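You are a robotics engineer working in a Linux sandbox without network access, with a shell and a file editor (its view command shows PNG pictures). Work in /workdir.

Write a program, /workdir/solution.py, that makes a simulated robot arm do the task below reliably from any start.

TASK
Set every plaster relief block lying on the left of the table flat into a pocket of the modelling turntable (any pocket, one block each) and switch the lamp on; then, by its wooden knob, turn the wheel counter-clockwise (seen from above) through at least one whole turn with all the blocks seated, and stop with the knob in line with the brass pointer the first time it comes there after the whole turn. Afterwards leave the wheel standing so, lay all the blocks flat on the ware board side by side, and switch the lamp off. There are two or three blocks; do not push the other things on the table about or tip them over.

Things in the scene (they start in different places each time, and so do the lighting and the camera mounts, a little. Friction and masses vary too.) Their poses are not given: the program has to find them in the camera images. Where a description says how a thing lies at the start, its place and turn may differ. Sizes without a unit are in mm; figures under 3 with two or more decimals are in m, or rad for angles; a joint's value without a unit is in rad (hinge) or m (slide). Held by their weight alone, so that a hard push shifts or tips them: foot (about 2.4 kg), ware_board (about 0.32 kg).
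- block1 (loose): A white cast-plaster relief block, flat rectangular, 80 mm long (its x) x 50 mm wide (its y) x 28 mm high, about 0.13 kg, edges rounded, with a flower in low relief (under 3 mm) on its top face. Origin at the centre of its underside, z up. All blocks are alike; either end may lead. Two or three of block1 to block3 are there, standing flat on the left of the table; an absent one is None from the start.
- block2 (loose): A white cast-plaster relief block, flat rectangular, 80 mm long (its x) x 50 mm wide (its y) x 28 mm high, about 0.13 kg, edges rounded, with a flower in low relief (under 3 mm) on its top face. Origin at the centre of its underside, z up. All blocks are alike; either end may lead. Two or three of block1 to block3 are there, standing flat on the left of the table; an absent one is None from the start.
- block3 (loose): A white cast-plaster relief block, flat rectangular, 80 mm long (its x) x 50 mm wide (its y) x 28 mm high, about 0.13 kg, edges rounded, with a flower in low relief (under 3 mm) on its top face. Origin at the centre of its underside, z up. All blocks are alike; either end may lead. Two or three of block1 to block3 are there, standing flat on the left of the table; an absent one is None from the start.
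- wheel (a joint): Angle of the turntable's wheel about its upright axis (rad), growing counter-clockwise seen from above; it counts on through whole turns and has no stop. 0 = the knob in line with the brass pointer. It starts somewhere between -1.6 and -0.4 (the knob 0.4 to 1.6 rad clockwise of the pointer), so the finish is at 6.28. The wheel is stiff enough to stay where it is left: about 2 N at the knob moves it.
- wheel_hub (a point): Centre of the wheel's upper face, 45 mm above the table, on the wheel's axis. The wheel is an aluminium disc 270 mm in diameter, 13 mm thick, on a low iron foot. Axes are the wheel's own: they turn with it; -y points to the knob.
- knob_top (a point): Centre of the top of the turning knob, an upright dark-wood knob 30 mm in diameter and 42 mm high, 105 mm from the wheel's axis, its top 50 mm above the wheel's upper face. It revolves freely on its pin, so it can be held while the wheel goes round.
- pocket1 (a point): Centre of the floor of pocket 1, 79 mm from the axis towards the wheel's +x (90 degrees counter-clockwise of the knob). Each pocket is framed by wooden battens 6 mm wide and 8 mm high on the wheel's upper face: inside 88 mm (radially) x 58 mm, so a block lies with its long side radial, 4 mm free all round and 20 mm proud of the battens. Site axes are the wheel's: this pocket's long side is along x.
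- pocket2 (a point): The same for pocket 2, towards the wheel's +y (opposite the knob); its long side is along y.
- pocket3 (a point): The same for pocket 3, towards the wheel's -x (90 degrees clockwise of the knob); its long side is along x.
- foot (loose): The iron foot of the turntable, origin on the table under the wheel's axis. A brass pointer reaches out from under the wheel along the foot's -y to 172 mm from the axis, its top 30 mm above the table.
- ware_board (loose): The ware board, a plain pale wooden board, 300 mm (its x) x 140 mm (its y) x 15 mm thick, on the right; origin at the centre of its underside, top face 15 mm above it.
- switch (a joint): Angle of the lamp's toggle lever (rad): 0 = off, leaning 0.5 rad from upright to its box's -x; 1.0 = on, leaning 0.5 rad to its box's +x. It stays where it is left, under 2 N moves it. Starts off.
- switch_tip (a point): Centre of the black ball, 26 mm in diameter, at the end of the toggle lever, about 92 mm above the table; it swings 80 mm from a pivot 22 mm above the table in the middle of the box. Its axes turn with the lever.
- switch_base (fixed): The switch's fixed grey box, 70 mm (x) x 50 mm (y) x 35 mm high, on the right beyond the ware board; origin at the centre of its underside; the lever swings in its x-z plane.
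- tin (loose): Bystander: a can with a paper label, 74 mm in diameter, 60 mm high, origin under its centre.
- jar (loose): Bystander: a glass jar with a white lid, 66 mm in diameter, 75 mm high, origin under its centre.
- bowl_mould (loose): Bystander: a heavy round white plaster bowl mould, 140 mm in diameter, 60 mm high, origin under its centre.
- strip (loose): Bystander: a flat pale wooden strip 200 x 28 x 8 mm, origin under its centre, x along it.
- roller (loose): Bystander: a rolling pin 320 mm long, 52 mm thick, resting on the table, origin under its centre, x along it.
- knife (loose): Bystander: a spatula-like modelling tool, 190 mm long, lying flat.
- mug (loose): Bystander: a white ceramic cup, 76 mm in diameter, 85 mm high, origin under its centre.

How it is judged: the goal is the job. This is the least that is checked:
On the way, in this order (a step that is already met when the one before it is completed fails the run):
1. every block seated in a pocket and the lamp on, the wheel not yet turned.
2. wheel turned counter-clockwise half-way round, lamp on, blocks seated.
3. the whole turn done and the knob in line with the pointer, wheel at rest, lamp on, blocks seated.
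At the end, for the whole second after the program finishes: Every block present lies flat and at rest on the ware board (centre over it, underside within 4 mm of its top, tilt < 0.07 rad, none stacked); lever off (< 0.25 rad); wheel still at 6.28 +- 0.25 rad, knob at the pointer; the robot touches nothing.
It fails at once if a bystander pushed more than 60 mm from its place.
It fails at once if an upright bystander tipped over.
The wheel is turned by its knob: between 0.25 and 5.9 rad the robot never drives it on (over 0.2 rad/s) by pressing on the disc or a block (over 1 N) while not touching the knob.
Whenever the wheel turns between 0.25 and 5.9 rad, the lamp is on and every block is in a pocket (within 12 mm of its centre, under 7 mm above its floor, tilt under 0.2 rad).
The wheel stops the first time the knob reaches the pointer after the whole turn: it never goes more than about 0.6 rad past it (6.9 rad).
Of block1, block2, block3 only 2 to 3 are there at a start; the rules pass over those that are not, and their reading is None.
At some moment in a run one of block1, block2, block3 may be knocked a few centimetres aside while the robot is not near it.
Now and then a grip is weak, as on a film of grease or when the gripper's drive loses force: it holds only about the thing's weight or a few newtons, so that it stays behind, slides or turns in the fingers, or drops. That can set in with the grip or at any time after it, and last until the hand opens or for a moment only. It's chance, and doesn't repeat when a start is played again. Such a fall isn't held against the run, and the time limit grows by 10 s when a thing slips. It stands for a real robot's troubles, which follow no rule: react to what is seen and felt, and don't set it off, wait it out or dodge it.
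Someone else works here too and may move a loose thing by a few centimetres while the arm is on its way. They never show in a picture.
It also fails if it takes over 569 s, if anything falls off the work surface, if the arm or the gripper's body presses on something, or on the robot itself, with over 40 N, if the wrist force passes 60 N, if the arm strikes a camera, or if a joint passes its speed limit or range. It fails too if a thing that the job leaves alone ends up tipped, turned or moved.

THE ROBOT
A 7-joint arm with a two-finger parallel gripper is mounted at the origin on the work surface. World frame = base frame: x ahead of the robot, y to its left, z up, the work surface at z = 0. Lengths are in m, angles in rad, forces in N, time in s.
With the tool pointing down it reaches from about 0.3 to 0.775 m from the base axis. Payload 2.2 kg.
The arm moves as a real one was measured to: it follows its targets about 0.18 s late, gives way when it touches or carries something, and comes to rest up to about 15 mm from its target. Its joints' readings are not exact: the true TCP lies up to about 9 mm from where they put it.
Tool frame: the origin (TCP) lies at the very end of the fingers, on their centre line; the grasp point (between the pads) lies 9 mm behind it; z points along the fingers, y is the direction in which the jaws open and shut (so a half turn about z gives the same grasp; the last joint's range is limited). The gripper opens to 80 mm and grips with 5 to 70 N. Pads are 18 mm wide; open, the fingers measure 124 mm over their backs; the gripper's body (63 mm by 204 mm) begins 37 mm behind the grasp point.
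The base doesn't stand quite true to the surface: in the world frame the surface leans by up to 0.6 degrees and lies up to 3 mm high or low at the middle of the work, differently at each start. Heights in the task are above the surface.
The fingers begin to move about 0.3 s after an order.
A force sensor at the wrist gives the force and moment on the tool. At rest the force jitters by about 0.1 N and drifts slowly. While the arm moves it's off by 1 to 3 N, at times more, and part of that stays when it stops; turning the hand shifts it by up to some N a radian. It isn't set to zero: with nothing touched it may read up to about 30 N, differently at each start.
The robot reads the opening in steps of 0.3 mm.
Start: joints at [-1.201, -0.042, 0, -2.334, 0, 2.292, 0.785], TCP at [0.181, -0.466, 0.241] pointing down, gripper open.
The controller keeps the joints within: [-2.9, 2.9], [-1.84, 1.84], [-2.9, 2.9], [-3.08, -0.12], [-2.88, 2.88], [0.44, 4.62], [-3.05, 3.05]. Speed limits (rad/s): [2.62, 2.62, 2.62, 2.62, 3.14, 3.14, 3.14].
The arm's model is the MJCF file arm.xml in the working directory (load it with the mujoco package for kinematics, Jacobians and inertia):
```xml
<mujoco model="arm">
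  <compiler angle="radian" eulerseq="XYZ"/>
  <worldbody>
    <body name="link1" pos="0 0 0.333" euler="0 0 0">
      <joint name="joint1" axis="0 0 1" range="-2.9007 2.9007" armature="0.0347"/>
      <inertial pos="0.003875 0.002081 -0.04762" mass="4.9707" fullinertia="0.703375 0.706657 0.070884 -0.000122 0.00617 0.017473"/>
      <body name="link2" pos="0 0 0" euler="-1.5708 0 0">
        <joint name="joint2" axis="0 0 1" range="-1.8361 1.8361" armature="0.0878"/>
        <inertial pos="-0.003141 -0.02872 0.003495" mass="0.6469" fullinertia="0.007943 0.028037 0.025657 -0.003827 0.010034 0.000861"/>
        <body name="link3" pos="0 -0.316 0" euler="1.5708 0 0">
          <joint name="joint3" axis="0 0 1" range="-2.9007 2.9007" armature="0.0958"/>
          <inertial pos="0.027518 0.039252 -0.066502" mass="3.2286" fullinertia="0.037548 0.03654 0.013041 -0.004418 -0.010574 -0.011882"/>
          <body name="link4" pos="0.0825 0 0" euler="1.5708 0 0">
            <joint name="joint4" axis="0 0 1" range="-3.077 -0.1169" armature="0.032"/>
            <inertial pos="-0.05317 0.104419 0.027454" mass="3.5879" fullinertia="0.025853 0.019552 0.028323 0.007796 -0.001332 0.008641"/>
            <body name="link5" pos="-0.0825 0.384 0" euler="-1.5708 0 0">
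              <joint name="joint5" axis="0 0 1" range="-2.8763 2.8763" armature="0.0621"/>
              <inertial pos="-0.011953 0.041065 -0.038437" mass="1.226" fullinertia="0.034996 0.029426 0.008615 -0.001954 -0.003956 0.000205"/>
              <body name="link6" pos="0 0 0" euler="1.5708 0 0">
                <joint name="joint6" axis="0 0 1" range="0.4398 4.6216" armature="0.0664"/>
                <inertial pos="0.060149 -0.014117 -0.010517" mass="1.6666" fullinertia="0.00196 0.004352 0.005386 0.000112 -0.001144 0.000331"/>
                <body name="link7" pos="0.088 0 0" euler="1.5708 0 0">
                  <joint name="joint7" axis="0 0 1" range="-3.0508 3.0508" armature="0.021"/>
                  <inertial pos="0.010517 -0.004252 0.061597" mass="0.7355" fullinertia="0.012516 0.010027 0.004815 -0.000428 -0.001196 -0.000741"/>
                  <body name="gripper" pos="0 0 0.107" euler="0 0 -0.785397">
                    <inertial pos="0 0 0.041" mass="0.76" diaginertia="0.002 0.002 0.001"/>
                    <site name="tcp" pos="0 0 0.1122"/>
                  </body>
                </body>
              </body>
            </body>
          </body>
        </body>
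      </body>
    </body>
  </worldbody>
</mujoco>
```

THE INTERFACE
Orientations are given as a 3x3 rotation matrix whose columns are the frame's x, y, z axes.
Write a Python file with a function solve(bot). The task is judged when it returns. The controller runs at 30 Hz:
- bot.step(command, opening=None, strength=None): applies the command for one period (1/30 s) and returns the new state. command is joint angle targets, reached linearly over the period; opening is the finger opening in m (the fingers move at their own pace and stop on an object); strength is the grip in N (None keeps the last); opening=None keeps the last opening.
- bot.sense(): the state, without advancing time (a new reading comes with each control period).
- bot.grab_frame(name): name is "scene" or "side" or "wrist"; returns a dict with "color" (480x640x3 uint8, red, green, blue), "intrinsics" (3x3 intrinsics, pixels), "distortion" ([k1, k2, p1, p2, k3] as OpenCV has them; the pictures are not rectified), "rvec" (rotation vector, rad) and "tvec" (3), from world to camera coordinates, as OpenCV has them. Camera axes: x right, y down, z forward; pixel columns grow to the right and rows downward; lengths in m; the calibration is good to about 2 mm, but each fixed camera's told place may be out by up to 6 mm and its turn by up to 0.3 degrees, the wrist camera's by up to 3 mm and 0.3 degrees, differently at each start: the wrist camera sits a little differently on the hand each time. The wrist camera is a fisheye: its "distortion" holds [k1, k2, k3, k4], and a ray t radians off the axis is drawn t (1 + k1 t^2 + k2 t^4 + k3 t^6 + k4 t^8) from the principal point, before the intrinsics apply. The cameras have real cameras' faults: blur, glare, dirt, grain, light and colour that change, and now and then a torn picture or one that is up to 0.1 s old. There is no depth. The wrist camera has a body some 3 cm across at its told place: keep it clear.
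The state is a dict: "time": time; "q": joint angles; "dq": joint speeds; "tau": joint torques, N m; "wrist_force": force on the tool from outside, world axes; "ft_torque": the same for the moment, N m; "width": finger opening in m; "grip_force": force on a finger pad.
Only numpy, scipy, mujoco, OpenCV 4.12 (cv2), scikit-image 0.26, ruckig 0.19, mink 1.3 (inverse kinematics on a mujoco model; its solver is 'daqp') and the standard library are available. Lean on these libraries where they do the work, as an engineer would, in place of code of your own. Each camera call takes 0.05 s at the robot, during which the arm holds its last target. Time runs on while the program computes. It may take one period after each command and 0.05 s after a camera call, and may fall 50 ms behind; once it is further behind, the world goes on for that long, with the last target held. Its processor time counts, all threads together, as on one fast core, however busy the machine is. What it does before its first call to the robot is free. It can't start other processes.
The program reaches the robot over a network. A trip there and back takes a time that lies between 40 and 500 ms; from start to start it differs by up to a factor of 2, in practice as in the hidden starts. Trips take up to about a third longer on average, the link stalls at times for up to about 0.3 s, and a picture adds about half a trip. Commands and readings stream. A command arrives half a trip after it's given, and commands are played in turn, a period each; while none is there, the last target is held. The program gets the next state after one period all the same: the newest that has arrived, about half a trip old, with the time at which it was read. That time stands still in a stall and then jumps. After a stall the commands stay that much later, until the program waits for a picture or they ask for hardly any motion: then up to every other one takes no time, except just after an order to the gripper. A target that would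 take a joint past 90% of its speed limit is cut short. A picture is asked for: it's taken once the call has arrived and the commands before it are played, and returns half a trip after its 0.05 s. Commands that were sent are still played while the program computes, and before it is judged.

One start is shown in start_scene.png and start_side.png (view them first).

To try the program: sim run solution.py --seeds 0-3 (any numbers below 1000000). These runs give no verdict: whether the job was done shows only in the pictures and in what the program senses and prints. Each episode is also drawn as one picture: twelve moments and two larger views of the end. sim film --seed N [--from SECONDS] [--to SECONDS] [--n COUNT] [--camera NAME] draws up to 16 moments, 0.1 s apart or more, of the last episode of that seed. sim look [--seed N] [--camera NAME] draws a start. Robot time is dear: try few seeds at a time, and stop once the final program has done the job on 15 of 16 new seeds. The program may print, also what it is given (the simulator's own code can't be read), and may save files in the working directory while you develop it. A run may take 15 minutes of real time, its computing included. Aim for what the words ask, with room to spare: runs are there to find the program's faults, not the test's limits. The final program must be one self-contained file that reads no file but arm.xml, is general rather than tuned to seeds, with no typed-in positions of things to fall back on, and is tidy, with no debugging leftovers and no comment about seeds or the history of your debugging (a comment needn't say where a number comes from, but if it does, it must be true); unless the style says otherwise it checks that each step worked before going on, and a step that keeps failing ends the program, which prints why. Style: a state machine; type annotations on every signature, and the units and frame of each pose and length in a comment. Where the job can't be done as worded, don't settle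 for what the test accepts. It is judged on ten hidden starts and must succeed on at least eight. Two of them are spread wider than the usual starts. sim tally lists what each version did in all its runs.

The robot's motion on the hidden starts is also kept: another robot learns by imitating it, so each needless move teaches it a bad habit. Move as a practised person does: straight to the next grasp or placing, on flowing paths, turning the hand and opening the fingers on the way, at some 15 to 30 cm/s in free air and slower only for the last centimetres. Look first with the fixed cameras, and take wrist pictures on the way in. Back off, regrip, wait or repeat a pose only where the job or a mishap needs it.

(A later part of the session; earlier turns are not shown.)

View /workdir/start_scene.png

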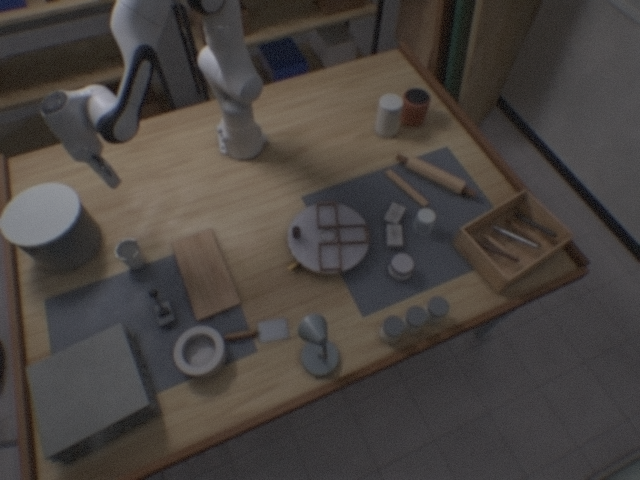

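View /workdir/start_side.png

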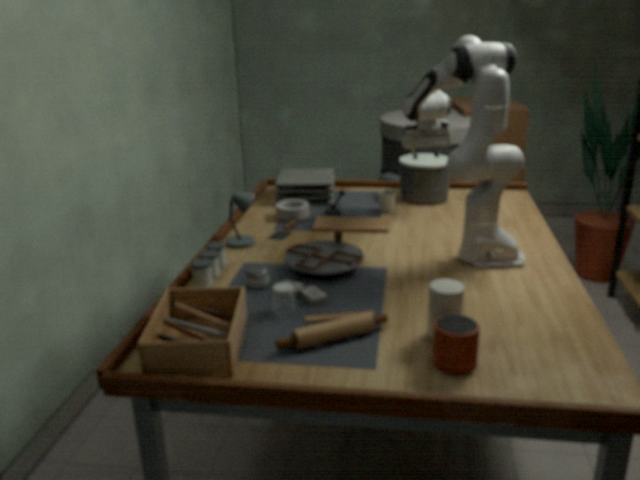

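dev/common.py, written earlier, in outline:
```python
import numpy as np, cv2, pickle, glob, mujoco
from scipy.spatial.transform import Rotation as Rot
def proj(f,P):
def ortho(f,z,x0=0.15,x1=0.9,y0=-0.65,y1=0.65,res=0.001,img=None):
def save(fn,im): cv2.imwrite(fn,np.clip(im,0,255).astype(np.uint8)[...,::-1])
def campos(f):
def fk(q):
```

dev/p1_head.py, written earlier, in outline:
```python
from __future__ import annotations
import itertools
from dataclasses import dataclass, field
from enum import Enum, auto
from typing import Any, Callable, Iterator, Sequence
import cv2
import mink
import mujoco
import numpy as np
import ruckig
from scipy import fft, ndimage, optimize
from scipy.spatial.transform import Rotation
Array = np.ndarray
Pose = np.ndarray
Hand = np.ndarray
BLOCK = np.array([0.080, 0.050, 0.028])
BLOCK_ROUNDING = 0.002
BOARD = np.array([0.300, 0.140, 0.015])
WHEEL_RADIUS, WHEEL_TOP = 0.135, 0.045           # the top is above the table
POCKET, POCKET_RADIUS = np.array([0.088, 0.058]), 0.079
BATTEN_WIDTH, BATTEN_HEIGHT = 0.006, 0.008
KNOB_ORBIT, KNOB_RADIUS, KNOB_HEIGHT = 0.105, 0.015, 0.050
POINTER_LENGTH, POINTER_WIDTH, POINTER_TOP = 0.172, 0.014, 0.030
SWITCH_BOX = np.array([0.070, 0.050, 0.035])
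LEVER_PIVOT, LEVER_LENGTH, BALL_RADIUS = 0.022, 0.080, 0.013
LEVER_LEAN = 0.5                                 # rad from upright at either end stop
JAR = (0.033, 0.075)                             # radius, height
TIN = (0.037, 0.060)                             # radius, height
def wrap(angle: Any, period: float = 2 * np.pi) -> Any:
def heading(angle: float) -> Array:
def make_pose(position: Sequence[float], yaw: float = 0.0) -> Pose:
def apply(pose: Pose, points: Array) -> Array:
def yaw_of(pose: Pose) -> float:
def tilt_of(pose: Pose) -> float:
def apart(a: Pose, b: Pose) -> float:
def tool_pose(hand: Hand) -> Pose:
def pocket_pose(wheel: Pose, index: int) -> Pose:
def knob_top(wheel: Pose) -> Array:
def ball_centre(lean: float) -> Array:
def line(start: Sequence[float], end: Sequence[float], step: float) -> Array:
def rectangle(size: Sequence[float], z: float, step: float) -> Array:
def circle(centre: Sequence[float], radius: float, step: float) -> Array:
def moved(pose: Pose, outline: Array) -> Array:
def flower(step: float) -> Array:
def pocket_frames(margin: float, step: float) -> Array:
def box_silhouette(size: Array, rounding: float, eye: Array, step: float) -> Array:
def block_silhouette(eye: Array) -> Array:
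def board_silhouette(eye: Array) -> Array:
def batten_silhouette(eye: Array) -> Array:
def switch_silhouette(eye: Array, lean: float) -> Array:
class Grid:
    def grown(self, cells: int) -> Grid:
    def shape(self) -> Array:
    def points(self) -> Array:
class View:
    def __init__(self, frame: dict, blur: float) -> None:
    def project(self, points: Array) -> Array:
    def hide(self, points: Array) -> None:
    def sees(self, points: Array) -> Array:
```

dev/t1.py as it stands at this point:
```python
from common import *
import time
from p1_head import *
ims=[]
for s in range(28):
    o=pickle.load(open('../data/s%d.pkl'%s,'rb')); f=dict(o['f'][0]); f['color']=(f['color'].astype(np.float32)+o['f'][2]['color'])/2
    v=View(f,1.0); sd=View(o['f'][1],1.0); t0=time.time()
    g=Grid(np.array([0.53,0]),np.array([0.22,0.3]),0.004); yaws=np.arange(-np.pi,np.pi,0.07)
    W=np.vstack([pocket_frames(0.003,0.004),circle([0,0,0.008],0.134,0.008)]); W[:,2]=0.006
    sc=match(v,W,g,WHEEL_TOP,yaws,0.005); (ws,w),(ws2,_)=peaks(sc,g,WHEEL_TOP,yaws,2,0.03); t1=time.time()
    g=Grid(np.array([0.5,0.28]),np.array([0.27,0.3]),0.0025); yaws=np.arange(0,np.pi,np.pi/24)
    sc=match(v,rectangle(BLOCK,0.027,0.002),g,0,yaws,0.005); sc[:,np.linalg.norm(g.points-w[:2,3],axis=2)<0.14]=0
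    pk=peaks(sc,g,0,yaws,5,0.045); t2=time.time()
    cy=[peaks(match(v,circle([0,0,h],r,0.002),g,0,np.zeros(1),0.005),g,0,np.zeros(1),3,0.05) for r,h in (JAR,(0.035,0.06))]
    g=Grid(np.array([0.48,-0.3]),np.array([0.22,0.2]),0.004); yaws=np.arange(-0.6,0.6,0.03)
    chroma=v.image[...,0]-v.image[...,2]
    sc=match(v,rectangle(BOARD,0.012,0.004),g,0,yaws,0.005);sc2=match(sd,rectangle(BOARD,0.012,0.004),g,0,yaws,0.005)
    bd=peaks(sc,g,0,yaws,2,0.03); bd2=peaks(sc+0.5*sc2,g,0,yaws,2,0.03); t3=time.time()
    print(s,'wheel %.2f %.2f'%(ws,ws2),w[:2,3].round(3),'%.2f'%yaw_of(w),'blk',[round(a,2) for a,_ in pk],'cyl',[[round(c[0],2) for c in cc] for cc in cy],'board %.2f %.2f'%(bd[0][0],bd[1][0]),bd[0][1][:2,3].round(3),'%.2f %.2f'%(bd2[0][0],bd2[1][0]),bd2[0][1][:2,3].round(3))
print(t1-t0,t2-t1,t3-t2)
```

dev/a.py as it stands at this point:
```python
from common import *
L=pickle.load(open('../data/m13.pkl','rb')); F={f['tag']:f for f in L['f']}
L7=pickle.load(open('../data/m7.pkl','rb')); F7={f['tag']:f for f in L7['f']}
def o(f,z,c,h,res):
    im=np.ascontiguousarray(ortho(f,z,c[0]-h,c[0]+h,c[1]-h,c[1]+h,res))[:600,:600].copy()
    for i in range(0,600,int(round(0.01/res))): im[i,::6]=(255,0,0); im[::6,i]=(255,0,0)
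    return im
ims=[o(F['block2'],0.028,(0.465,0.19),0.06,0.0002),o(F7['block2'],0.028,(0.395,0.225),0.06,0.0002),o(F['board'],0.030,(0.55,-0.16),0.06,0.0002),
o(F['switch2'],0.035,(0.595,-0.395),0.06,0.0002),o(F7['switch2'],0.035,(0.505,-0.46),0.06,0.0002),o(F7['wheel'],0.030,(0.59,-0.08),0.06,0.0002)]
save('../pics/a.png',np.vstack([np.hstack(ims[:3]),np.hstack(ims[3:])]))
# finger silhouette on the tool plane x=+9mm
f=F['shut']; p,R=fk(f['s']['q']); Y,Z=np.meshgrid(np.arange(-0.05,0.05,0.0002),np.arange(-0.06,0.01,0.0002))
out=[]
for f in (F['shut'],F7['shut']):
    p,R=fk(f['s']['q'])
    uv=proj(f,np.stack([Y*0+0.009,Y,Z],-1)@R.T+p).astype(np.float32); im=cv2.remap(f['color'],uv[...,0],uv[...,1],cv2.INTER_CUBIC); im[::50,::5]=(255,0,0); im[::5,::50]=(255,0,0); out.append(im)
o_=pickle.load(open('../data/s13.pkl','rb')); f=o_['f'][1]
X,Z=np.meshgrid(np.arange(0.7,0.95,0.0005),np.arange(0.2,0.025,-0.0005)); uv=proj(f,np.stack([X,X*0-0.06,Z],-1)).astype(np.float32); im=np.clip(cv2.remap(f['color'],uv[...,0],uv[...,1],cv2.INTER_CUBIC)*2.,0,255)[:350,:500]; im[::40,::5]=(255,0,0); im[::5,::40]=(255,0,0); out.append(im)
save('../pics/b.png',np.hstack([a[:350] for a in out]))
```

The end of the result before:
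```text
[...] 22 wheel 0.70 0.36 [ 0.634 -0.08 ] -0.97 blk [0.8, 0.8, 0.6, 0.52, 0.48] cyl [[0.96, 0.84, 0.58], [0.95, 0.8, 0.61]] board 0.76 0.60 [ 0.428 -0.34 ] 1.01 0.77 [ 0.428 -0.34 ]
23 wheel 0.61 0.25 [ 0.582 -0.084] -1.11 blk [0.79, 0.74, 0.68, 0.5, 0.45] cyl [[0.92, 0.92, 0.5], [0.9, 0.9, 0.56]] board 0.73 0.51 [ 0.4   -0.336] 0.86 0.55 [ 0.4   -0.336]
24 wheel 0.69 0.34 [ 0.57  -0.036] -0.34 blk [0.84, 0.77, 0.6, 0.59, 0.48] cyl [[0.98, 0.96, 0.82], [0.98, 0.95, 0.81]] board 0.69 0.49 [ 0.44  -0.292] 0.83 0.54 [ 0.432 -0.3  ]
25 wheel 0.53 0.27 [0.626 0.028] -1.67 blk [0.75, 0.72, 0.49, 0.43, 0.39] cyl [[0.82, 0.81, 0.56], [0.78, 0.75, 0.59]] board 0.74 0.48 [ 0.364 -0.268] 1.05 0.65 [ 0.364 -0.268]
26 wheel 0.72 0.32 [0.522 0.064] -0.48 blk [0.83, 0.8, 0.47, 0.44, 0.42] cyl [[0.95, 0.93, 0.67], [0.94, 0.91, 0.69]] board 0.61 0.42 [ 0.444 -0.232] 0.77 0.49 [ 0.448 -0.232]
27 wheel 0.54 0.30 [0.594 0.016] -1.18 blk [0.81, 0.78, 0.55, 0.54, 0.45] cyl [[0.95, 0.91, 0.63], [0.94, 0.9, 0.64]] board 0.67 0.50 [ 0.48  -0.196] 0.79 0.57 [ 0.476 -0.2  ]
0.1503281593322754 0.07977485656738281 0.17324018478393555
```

```bash
cd /workdir/dev; cat > t1.py <<'E'
from common import *
import time
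from p1_head import *
ims=[]
def white(v,p):
    ins=np.vstack([rectangle(BLOCK-k,0.028,0.004) for k in (0.012,0.024,0.036)])[:,:3]; out=rectangle(BLOCK+0.024,0.028,0.004)[:,:3]
    a=np.median(v.sample(v.image,v.project(apply(p,ins))[None])[0],axis=0); b=np.median(v.sample(v.image,v.project(apply(p,out))[None])[0],axis=0)
    return a,b
for s in range(28):
    o=pickle.load(open('../data/s%d.pkl'%s,'rb')); f=dict(o['f'][0]); f['color']=(f['color'].astype(np.float32)+o['f'][2]['color'])/2
    v=View(f,1.0); sd=View(o['f'][1],1.0); t0=time.time()
    g=Grid(np.array([0.53,0]),np.array([0.22,0.3]),0.004); yaws=np.arange(-2.2,0.2,0.07)
    W=np.vstack([pocket_frames(0.003,0.004),circle([0,0,0.008],0.134,0.008)]); W[:,2]=0.006
    sc=match(v,W,g,WHEEL_TOP,yaws,0.005); (ws,w),(ws2,_)=peaks(sc,g,WHEEL_TOP,yaws,2,0.03); t1=time.time()
    g=Grid(np.array([0.5,0.28]),np.array([0.27,0.3]),0.0025); yaws=np.arange(0,np.pi,np.pi/24); far=np.linalg.norm(g.points-w[:2,3],axis=2)<0.14
    sc=match(v,rectangle(BLOCK,0.027,0.002),g,0,yaws,0.005); sc[:,far]=0
    pk=peaks(sc,g,0,yaws,5,0.045); t2=time.time()
    cy=[]
    for r,h in (JAR,(0.036,0.06)):
        C=circle([0,0,h],r,0.002); sc=match(v,C,g,0,np.zeros(1),0.005)+0.5*ndimage.maximum_filter(match(sd,C,g,0,np.zeros(1),0.005),(1,7,13)); sc[:,far]=0
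        cy.append(peaks(sc,g,0,np.zeros(1),3,0.05))
    print(s,[(round(a,2),round(float((lambda a,b:a[2]-b[2])(*white(v,p))),2),round(float((lambda a,b:a[0]-a[2])(*white(v,p))),2)) for a,p in pk],[[(round(c[0],2),*c[1][:2,3].round(2).tolist()) for c in cc] for cc in cy])
    im=ortho(f,0.028,0.25,0.8,-0.02,0.6,0.002); im=np.ascontiguousarray(np.clip(im*100/im.mean(),0,255).astype(np.uint8))
    for k,(a,p) in enumerate(pk): cv2.putText(im,str(k),(int((p[1,3]+0.02)/0.002)-4,int((p[0,3]-0.25)/0.002)+4),0,0.5,(255,0,0))
    cv2.putText(im,str(s),(5,20),0,0.7,(0,0,255),2); ims.append(im)
save('../pics/a.png',np.vstack([np.hstack(ims[i:i+7]) for i in range(0,28,7)]))
E
python t1.py
```

View /workdir/pics/a.png

```text
0 [(0.83, 0.37, 0.08), (0.82, 0.38, 0.08), (0.7, 0.22, 0.13), (0.55, -0.06, 0.03), (0.5, -0.15, 0.01)] [[(1.26, 0.59, 0.46), (1.03, 0.76, 0.28), (0.79, 0.66, 0.39)], [(1.12, 0.75, 0.29), (1.12, 0.58, 0.47), (0.67, 0.65, 0.39)]]
1 [(0.81, 0.38, 0.03), (0.76, 0.26, 0.03), (0.75, 0.26, 0.03), (0.48, 0.39, 0.01), (0.45, 0.61, -0.01)] [[(1.25, 0.62, 0.44), (1.05, 0.72, 0.29), (0.83, 0.71, 0.38)], [(1.12, 0.61, 0.45), (1.08, 0.71, 0.3), (0.76, 0.7, 0.39)]]
2 [(0.84, 0.44, 0.09), (0.84, 0.38, 0.09), (0.81, 0.37, 0.09), (0.53, -0.3, 0.15), (0.52, -0.36, 0.16)] [[(1.35, 0.59, 0.48), (1.0, 0.72, 0.2), (0.93, 0.62, 0.4)], [(1.15, 0.71, 0.2), (1.07, 0.58, 0.49), (0.85, 0.48, 0.33)]]
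3 [(0.82, 0.3, 0.08), (0.81, 0.41, 0.08), (0.8, 0.3, 0.08), (0.5, 0.44, 0.07), (0.49, -0.31, 0.01)] [[(1.36, 0.61, 0.51), (0.95, 0.69, 0.29), (0.8, 0.61, 0.45)], [(1.04, 0.6, 0.52), (0.91, 0.68, 0.3), (0.86, 0.6, 0.46)]]
4 [(0.82, 0.38, 0.09), (0.81, 0.34, 0.09), (0.8, 0.28, 0.08), (0.45, -0.02, -0.03), (0.45, 0.43, 0.02)] [[(1.35, 0.54, 0.45), (1.0, 0.64, 0.44), (0.97, 0.75, 0.28)], [(1.05, 0.54, 0.45), (1.01, 0.74, 0.29), (0.73, 0.63, 0.44)]]
5 [(0.8, 0.27, 0.11), (0.79, 0.29, 0.11), (0.78, 0.28, 0.1), (0.57, -0.29, 0.01), (0.51, -0.28, 0.02)] [[(1.23, 0.55, 0.43), (1.08, 0.76, 0.26), (0.73, 0.61, 0.35)], [(1.11, 0.76, 0.27), (1.08, 0.55, 0.44), (0.79, 0.6, 0.37)]]
6 [(0.81, 0.17, 0.15), (0.78, 0.17, 0.15), (0.53, -0.28, 0.38), (0.51, -0.26, 0.04), (0.5, -0.35, 0.08)] [[(1.26, 0.59, 0.41), (1.07, 0.72, 0.32), (0.86, 0.68, 0.38)], [(1.06, 0.72, 0.34), (0.99, 0.58, 0.42), (0.76, 0.68, 0.39)]]
7 [(0.76, 0.38, 0.08), (0.76, 0.41, 0.08), (0.48, 0.47, 0.05), (0.45, 0.21, 0.41), (0.41, -0.18, -0.04)] [[(1.17, 0.56, 0.43), (0.88, 0.75, 0.28), (0.59, 0.5, 0.55)], [(0.95, 0.74, 0.29), (0.83, 0.55, 0.43), (0.57, 0.44, 0.51)]]
8 [(0.83, 0.43, 0.03), (0.81, 0.34, 0.02), (0.8, 0.34, 0.02), (0.53, -0.34, -0.09), (0.44, 0.35, -0.05)] [[(1.28, 0.6, 0.54), (1.09, 0.74, 0.32), (0.78, 0.52, 0.34)], [(1.08, 0.73, 0.33), (1.07, 0.59, 0.55), (0.85, 0.55, 0.44)]]
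9 [(0.84, 0.33, 0.16), (0.82, 0.29, 0.16), (0.7, 0.29, 0.17), (0.49, -0.41, 0.14), (0.49, -0.02, 0.48)] [[(1.19, 0.57, 0.45), (1.09, 0.75, 0.27), (0.9, 0.64, 0.38)], [(1.12, 0.56, 0.46), (1.02, 0.74, 0.28), (0.87, 0.63, 0.38)]]
10 [(0.85, 0.27, 0.08), (0.83, 0.24, 0.08), (0.82, 0.25, 0.08), (0.51, -0.23, 0.0), (0.47, -0.28, -0.02)] [[(1.35, 0.63, 0.46), (1.12, 0.73, 0.32), (0.97, 0.72, 0.4)], [(1.25, 0.62, 0.46), (1.2, 0.73, 0.32), (0.74, 0.71, 0.4)]]
11 [(0.79, 0.41, 0.14), (0.78, 0.42, 0.13), (0.74, 0.33, 0.15), (0.49, 0.07, 0.48), (0.41, -0.32, 0.38)] [[(1.32, 0.6, 0.46), (0.67, 0.68, 0.46), (0.55, 0.37, 0.49)], [(0.99, 0.59, 0.47), (0.64, 0.68, 0.46), (0.58, 0.39, 0.42)]]
12 [(0.82, 0.32, 0.08), (0.76, 0.37, 0.1), (0.55, -0.18, -0.0), (0.51, 0.26, 0.35), (0.5, 0.4, 0.05)] [[(1.35, 0.57, 0.42), (1.13, 0.72, 0.3), (0.81, 0.51, 0.16)], [(1.37, 0.72, 0.3), (1.21, 0.57, 0.42), (0.75, 0.5, 0.16)]]
13 [(0.83, 0.28, 0.07), (0.83, 0.32, 0.07), (0.83, 0.29, 0.06), (0.54, -0.29, 0.14), (0.5, -0.27, -0.05)] [[(1.3, 0.59, 0.46), (0.96, 0.73, 0.15), (0.95, 0.63, 0.39)], [(1.16, 0.72, 0.16), (1.05, 0.58, 0.46), (0.82, 0.62, 0.39)]]
14 [(0.84, 0.4, 0.16), (0.81, 0.39, 0.15), (0.72, 0.38, 0.16), (0.54, 0.44, 0.1), (0.49, 0.23, 0.4)] [[(1.28, 0.61, 0.46), (0.92, 0.73, 0.26), (0.76, 0.56, 0.18)], [(0.98, 0.6, 0.47), (0.95, 0.72, 0.26), (0.73, 0.56, 0.18)]]
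15 [(0.77, 0.41, 0.09), (0.74, 0.42, 0.1), (0.68, 0.34, 0.12), (0.5, 0.47, 0.04), (0.4, 0.13, 0.39)] [[(1.28, 0.6, 0.46), (0.84, 0.76, 0.27), (0.59, 0.58, 0.23)], [(1.2, 0.76, 0.28), (1.15, 0.6, 0.46), (0.89, 0.57, 0.23)]]
16 [(0.82, 0.27, 0.1), (0.73, 0.22, 0.09), (0.72, 0.24, 0.1), (0.51, 0.4, 0.04), (0.5, -0.04, 0.35)] [[(1.34, 0.64, 0.47), (1.17, 0.73, 0.29), (0.72, 0.57, 0.4)], [(1.07, 0.72, 0.29), (0.91, 0.63, 0.48), (0.63, 0.56, 0.4)]]
17 [(0.83, 0.27, 0.13), (0.83, 0.41, 0.12), (0.83, 0.24, 0.13), (0.49, 1.03, 0.02), (0.47, -0.25, 0.02)] [[(1.33, 0.64, 0.47), (1.12, 0.75, 0.31), (0.92, 0.7, 0.4)], [(1.17, 0.74, 0.32), (1.01, 0.64, 0.48), (0.82, 0.7, 0.41)]]
18 [(0.82, 0.5, 0.11), (0.81, 0.35, 0.11), (0.78, 0.32, 0.12), (0.58, -0.24, 0.02), (0.53, -0.19, 0.12)] [[(1.17, 0.6, 0.5), (0.88, 0.73, 0.25), (0.63, 0.63, 0.33)], [(1.03, 0.6, 0.5), (1.0, 0.72, 0.25), (0.6, 0.46, 0.31)]]
19 [(0.78, 0.24, 0.08), (0.55, 0.15, 0.13), (0.53, 0.39, 0.05), (0.51, -0.12, 0.19), (0.49, -0.18, 0.06)] [[(1.31, 0.61, 0.5), (1.2, 0.74, 0.31), (0.61, 0.44, 0.41)], [(1.24, 0.74, 0.31), (0.9, 0.6, 0.51), (0.65, 0.44, 0.42)]]
20 [(0.77, 0.52, 0.12), (0.71, 0.37, 0.13), (0.65, 0.32, 0.14), (0.4, -0.16, 0.09), (0.4, 0.5, 0.05)] [[(1.29, 0.62, 0.45), (0.87, 0.76, 0.26), (0.73, 0.52, 0.14)], [(1.02, 0.75, 0.26), (0.95, 0.62, 0.46), (0.66, 0.48, 0.25)]]
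21 [(0.73, 0.26, 0.09), (0.71, 0.25, 0.08), (0.61, 0.2, 0.09), (0.47, 0.43, 0.03), (0.4, -0.27, 0.18)] [[(1.18, 0.62, 0.51), (0.93, 0.74, 0.22), (0.53, 0.55, 0.28)], [(1.02, 0.74, 0.23), (0.93, 0.62, 0.52), (0.65, 0.55, 0.28)]]
22 [(0.8, 0.3, 0.13), (0.8, 0.36, 0.11), (0.6, 0.48, 0.11), (0.52, -0.02, 0.35), (0.48, -0.01, 0.17)] [[(1.25, 0.54, 0.47), (1.04, 0.76, 0.25), (0.69, 0.52, 0.4)], [(1.11, 0.54, 0.48), (1.04, 0.75, 0.26), (0.63, 0.52, 0.4)]]
23 [(0.79, 0.37, 0.08), (0.74, 0.36, 0.09), (0.68, 0.33, 0.09), (0.5, 0.5, 0.07), (0.45, 0.11, 0.43)] [[(1.38, 0.56, 0.5), (1.05, 0.76, 0.27), (0.62, 0.46, 0.52)], [(1.22, 0.76, 0.27), (1.12, 0.56, 0.5), (0.66, 0.4, 0.29)]]
24 [(0.84, 0.2, 0.04), (0.77, 0.19, 0.04), (0.6, -0.4, 0.28), (0.59, -0.36, -0.01), (0.48, -0.51, 0.03)] [[(1.38, 0.58, 0.46), (1.12, 0.77, 0.24), (0.9, 0.62, 0.38)], [(1.19, 0.6, 0.39), (1.13, 0.76, 0.25), (1.0, 0.57, 0.46)]]
25 [(0.75, 0.28, 0.08), (0.72, 0.28, 0.07), (0.49, 0.28, 0.37), (0.43, 0.34, 0.01), (0.39, 0.21, -0.01)] [[(1.25, 0.6, 0.42), (0.87, 0.74, 0.26), (0.53, 0.47, 0.33)], [(1.16, 0.73, 0.27), (1.04, 0.59, 0.42), (0.56, 0.39, 0.46)]]
26 [(0.83, 0.42, -0.01), (0.8, 0.37, -0.02), (0.47, -0.48, 0.2), (0.44, 0.45, -0.05), (0.42, -0.22, -0.1)] [[(1.21, 0.56, 0.47), (0.99, 0.74, 0.23), (0.65, 0.58, 0.34)], [(1.09, 0.56, 0.48), (1.06, 0.73, 0.24), (0.64, 0.44, 0.35)]]
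27 [(0.81, 0.35, 0.12), (0.78, 0.36, 0.12), (0.55, 0.39, 0.09), (0.54, 0.24, 0.42), (0.45, -0.07, 0.45)] [[(1.31, 0.64, 0.45), (0.95, 0.76, 0.26), (0.7, 0.41, 0.46)], [(1.11, 0.75, 0.26), (1.06, 0.64, 0.45), (0.89, 0.5, 0.31)]]
```

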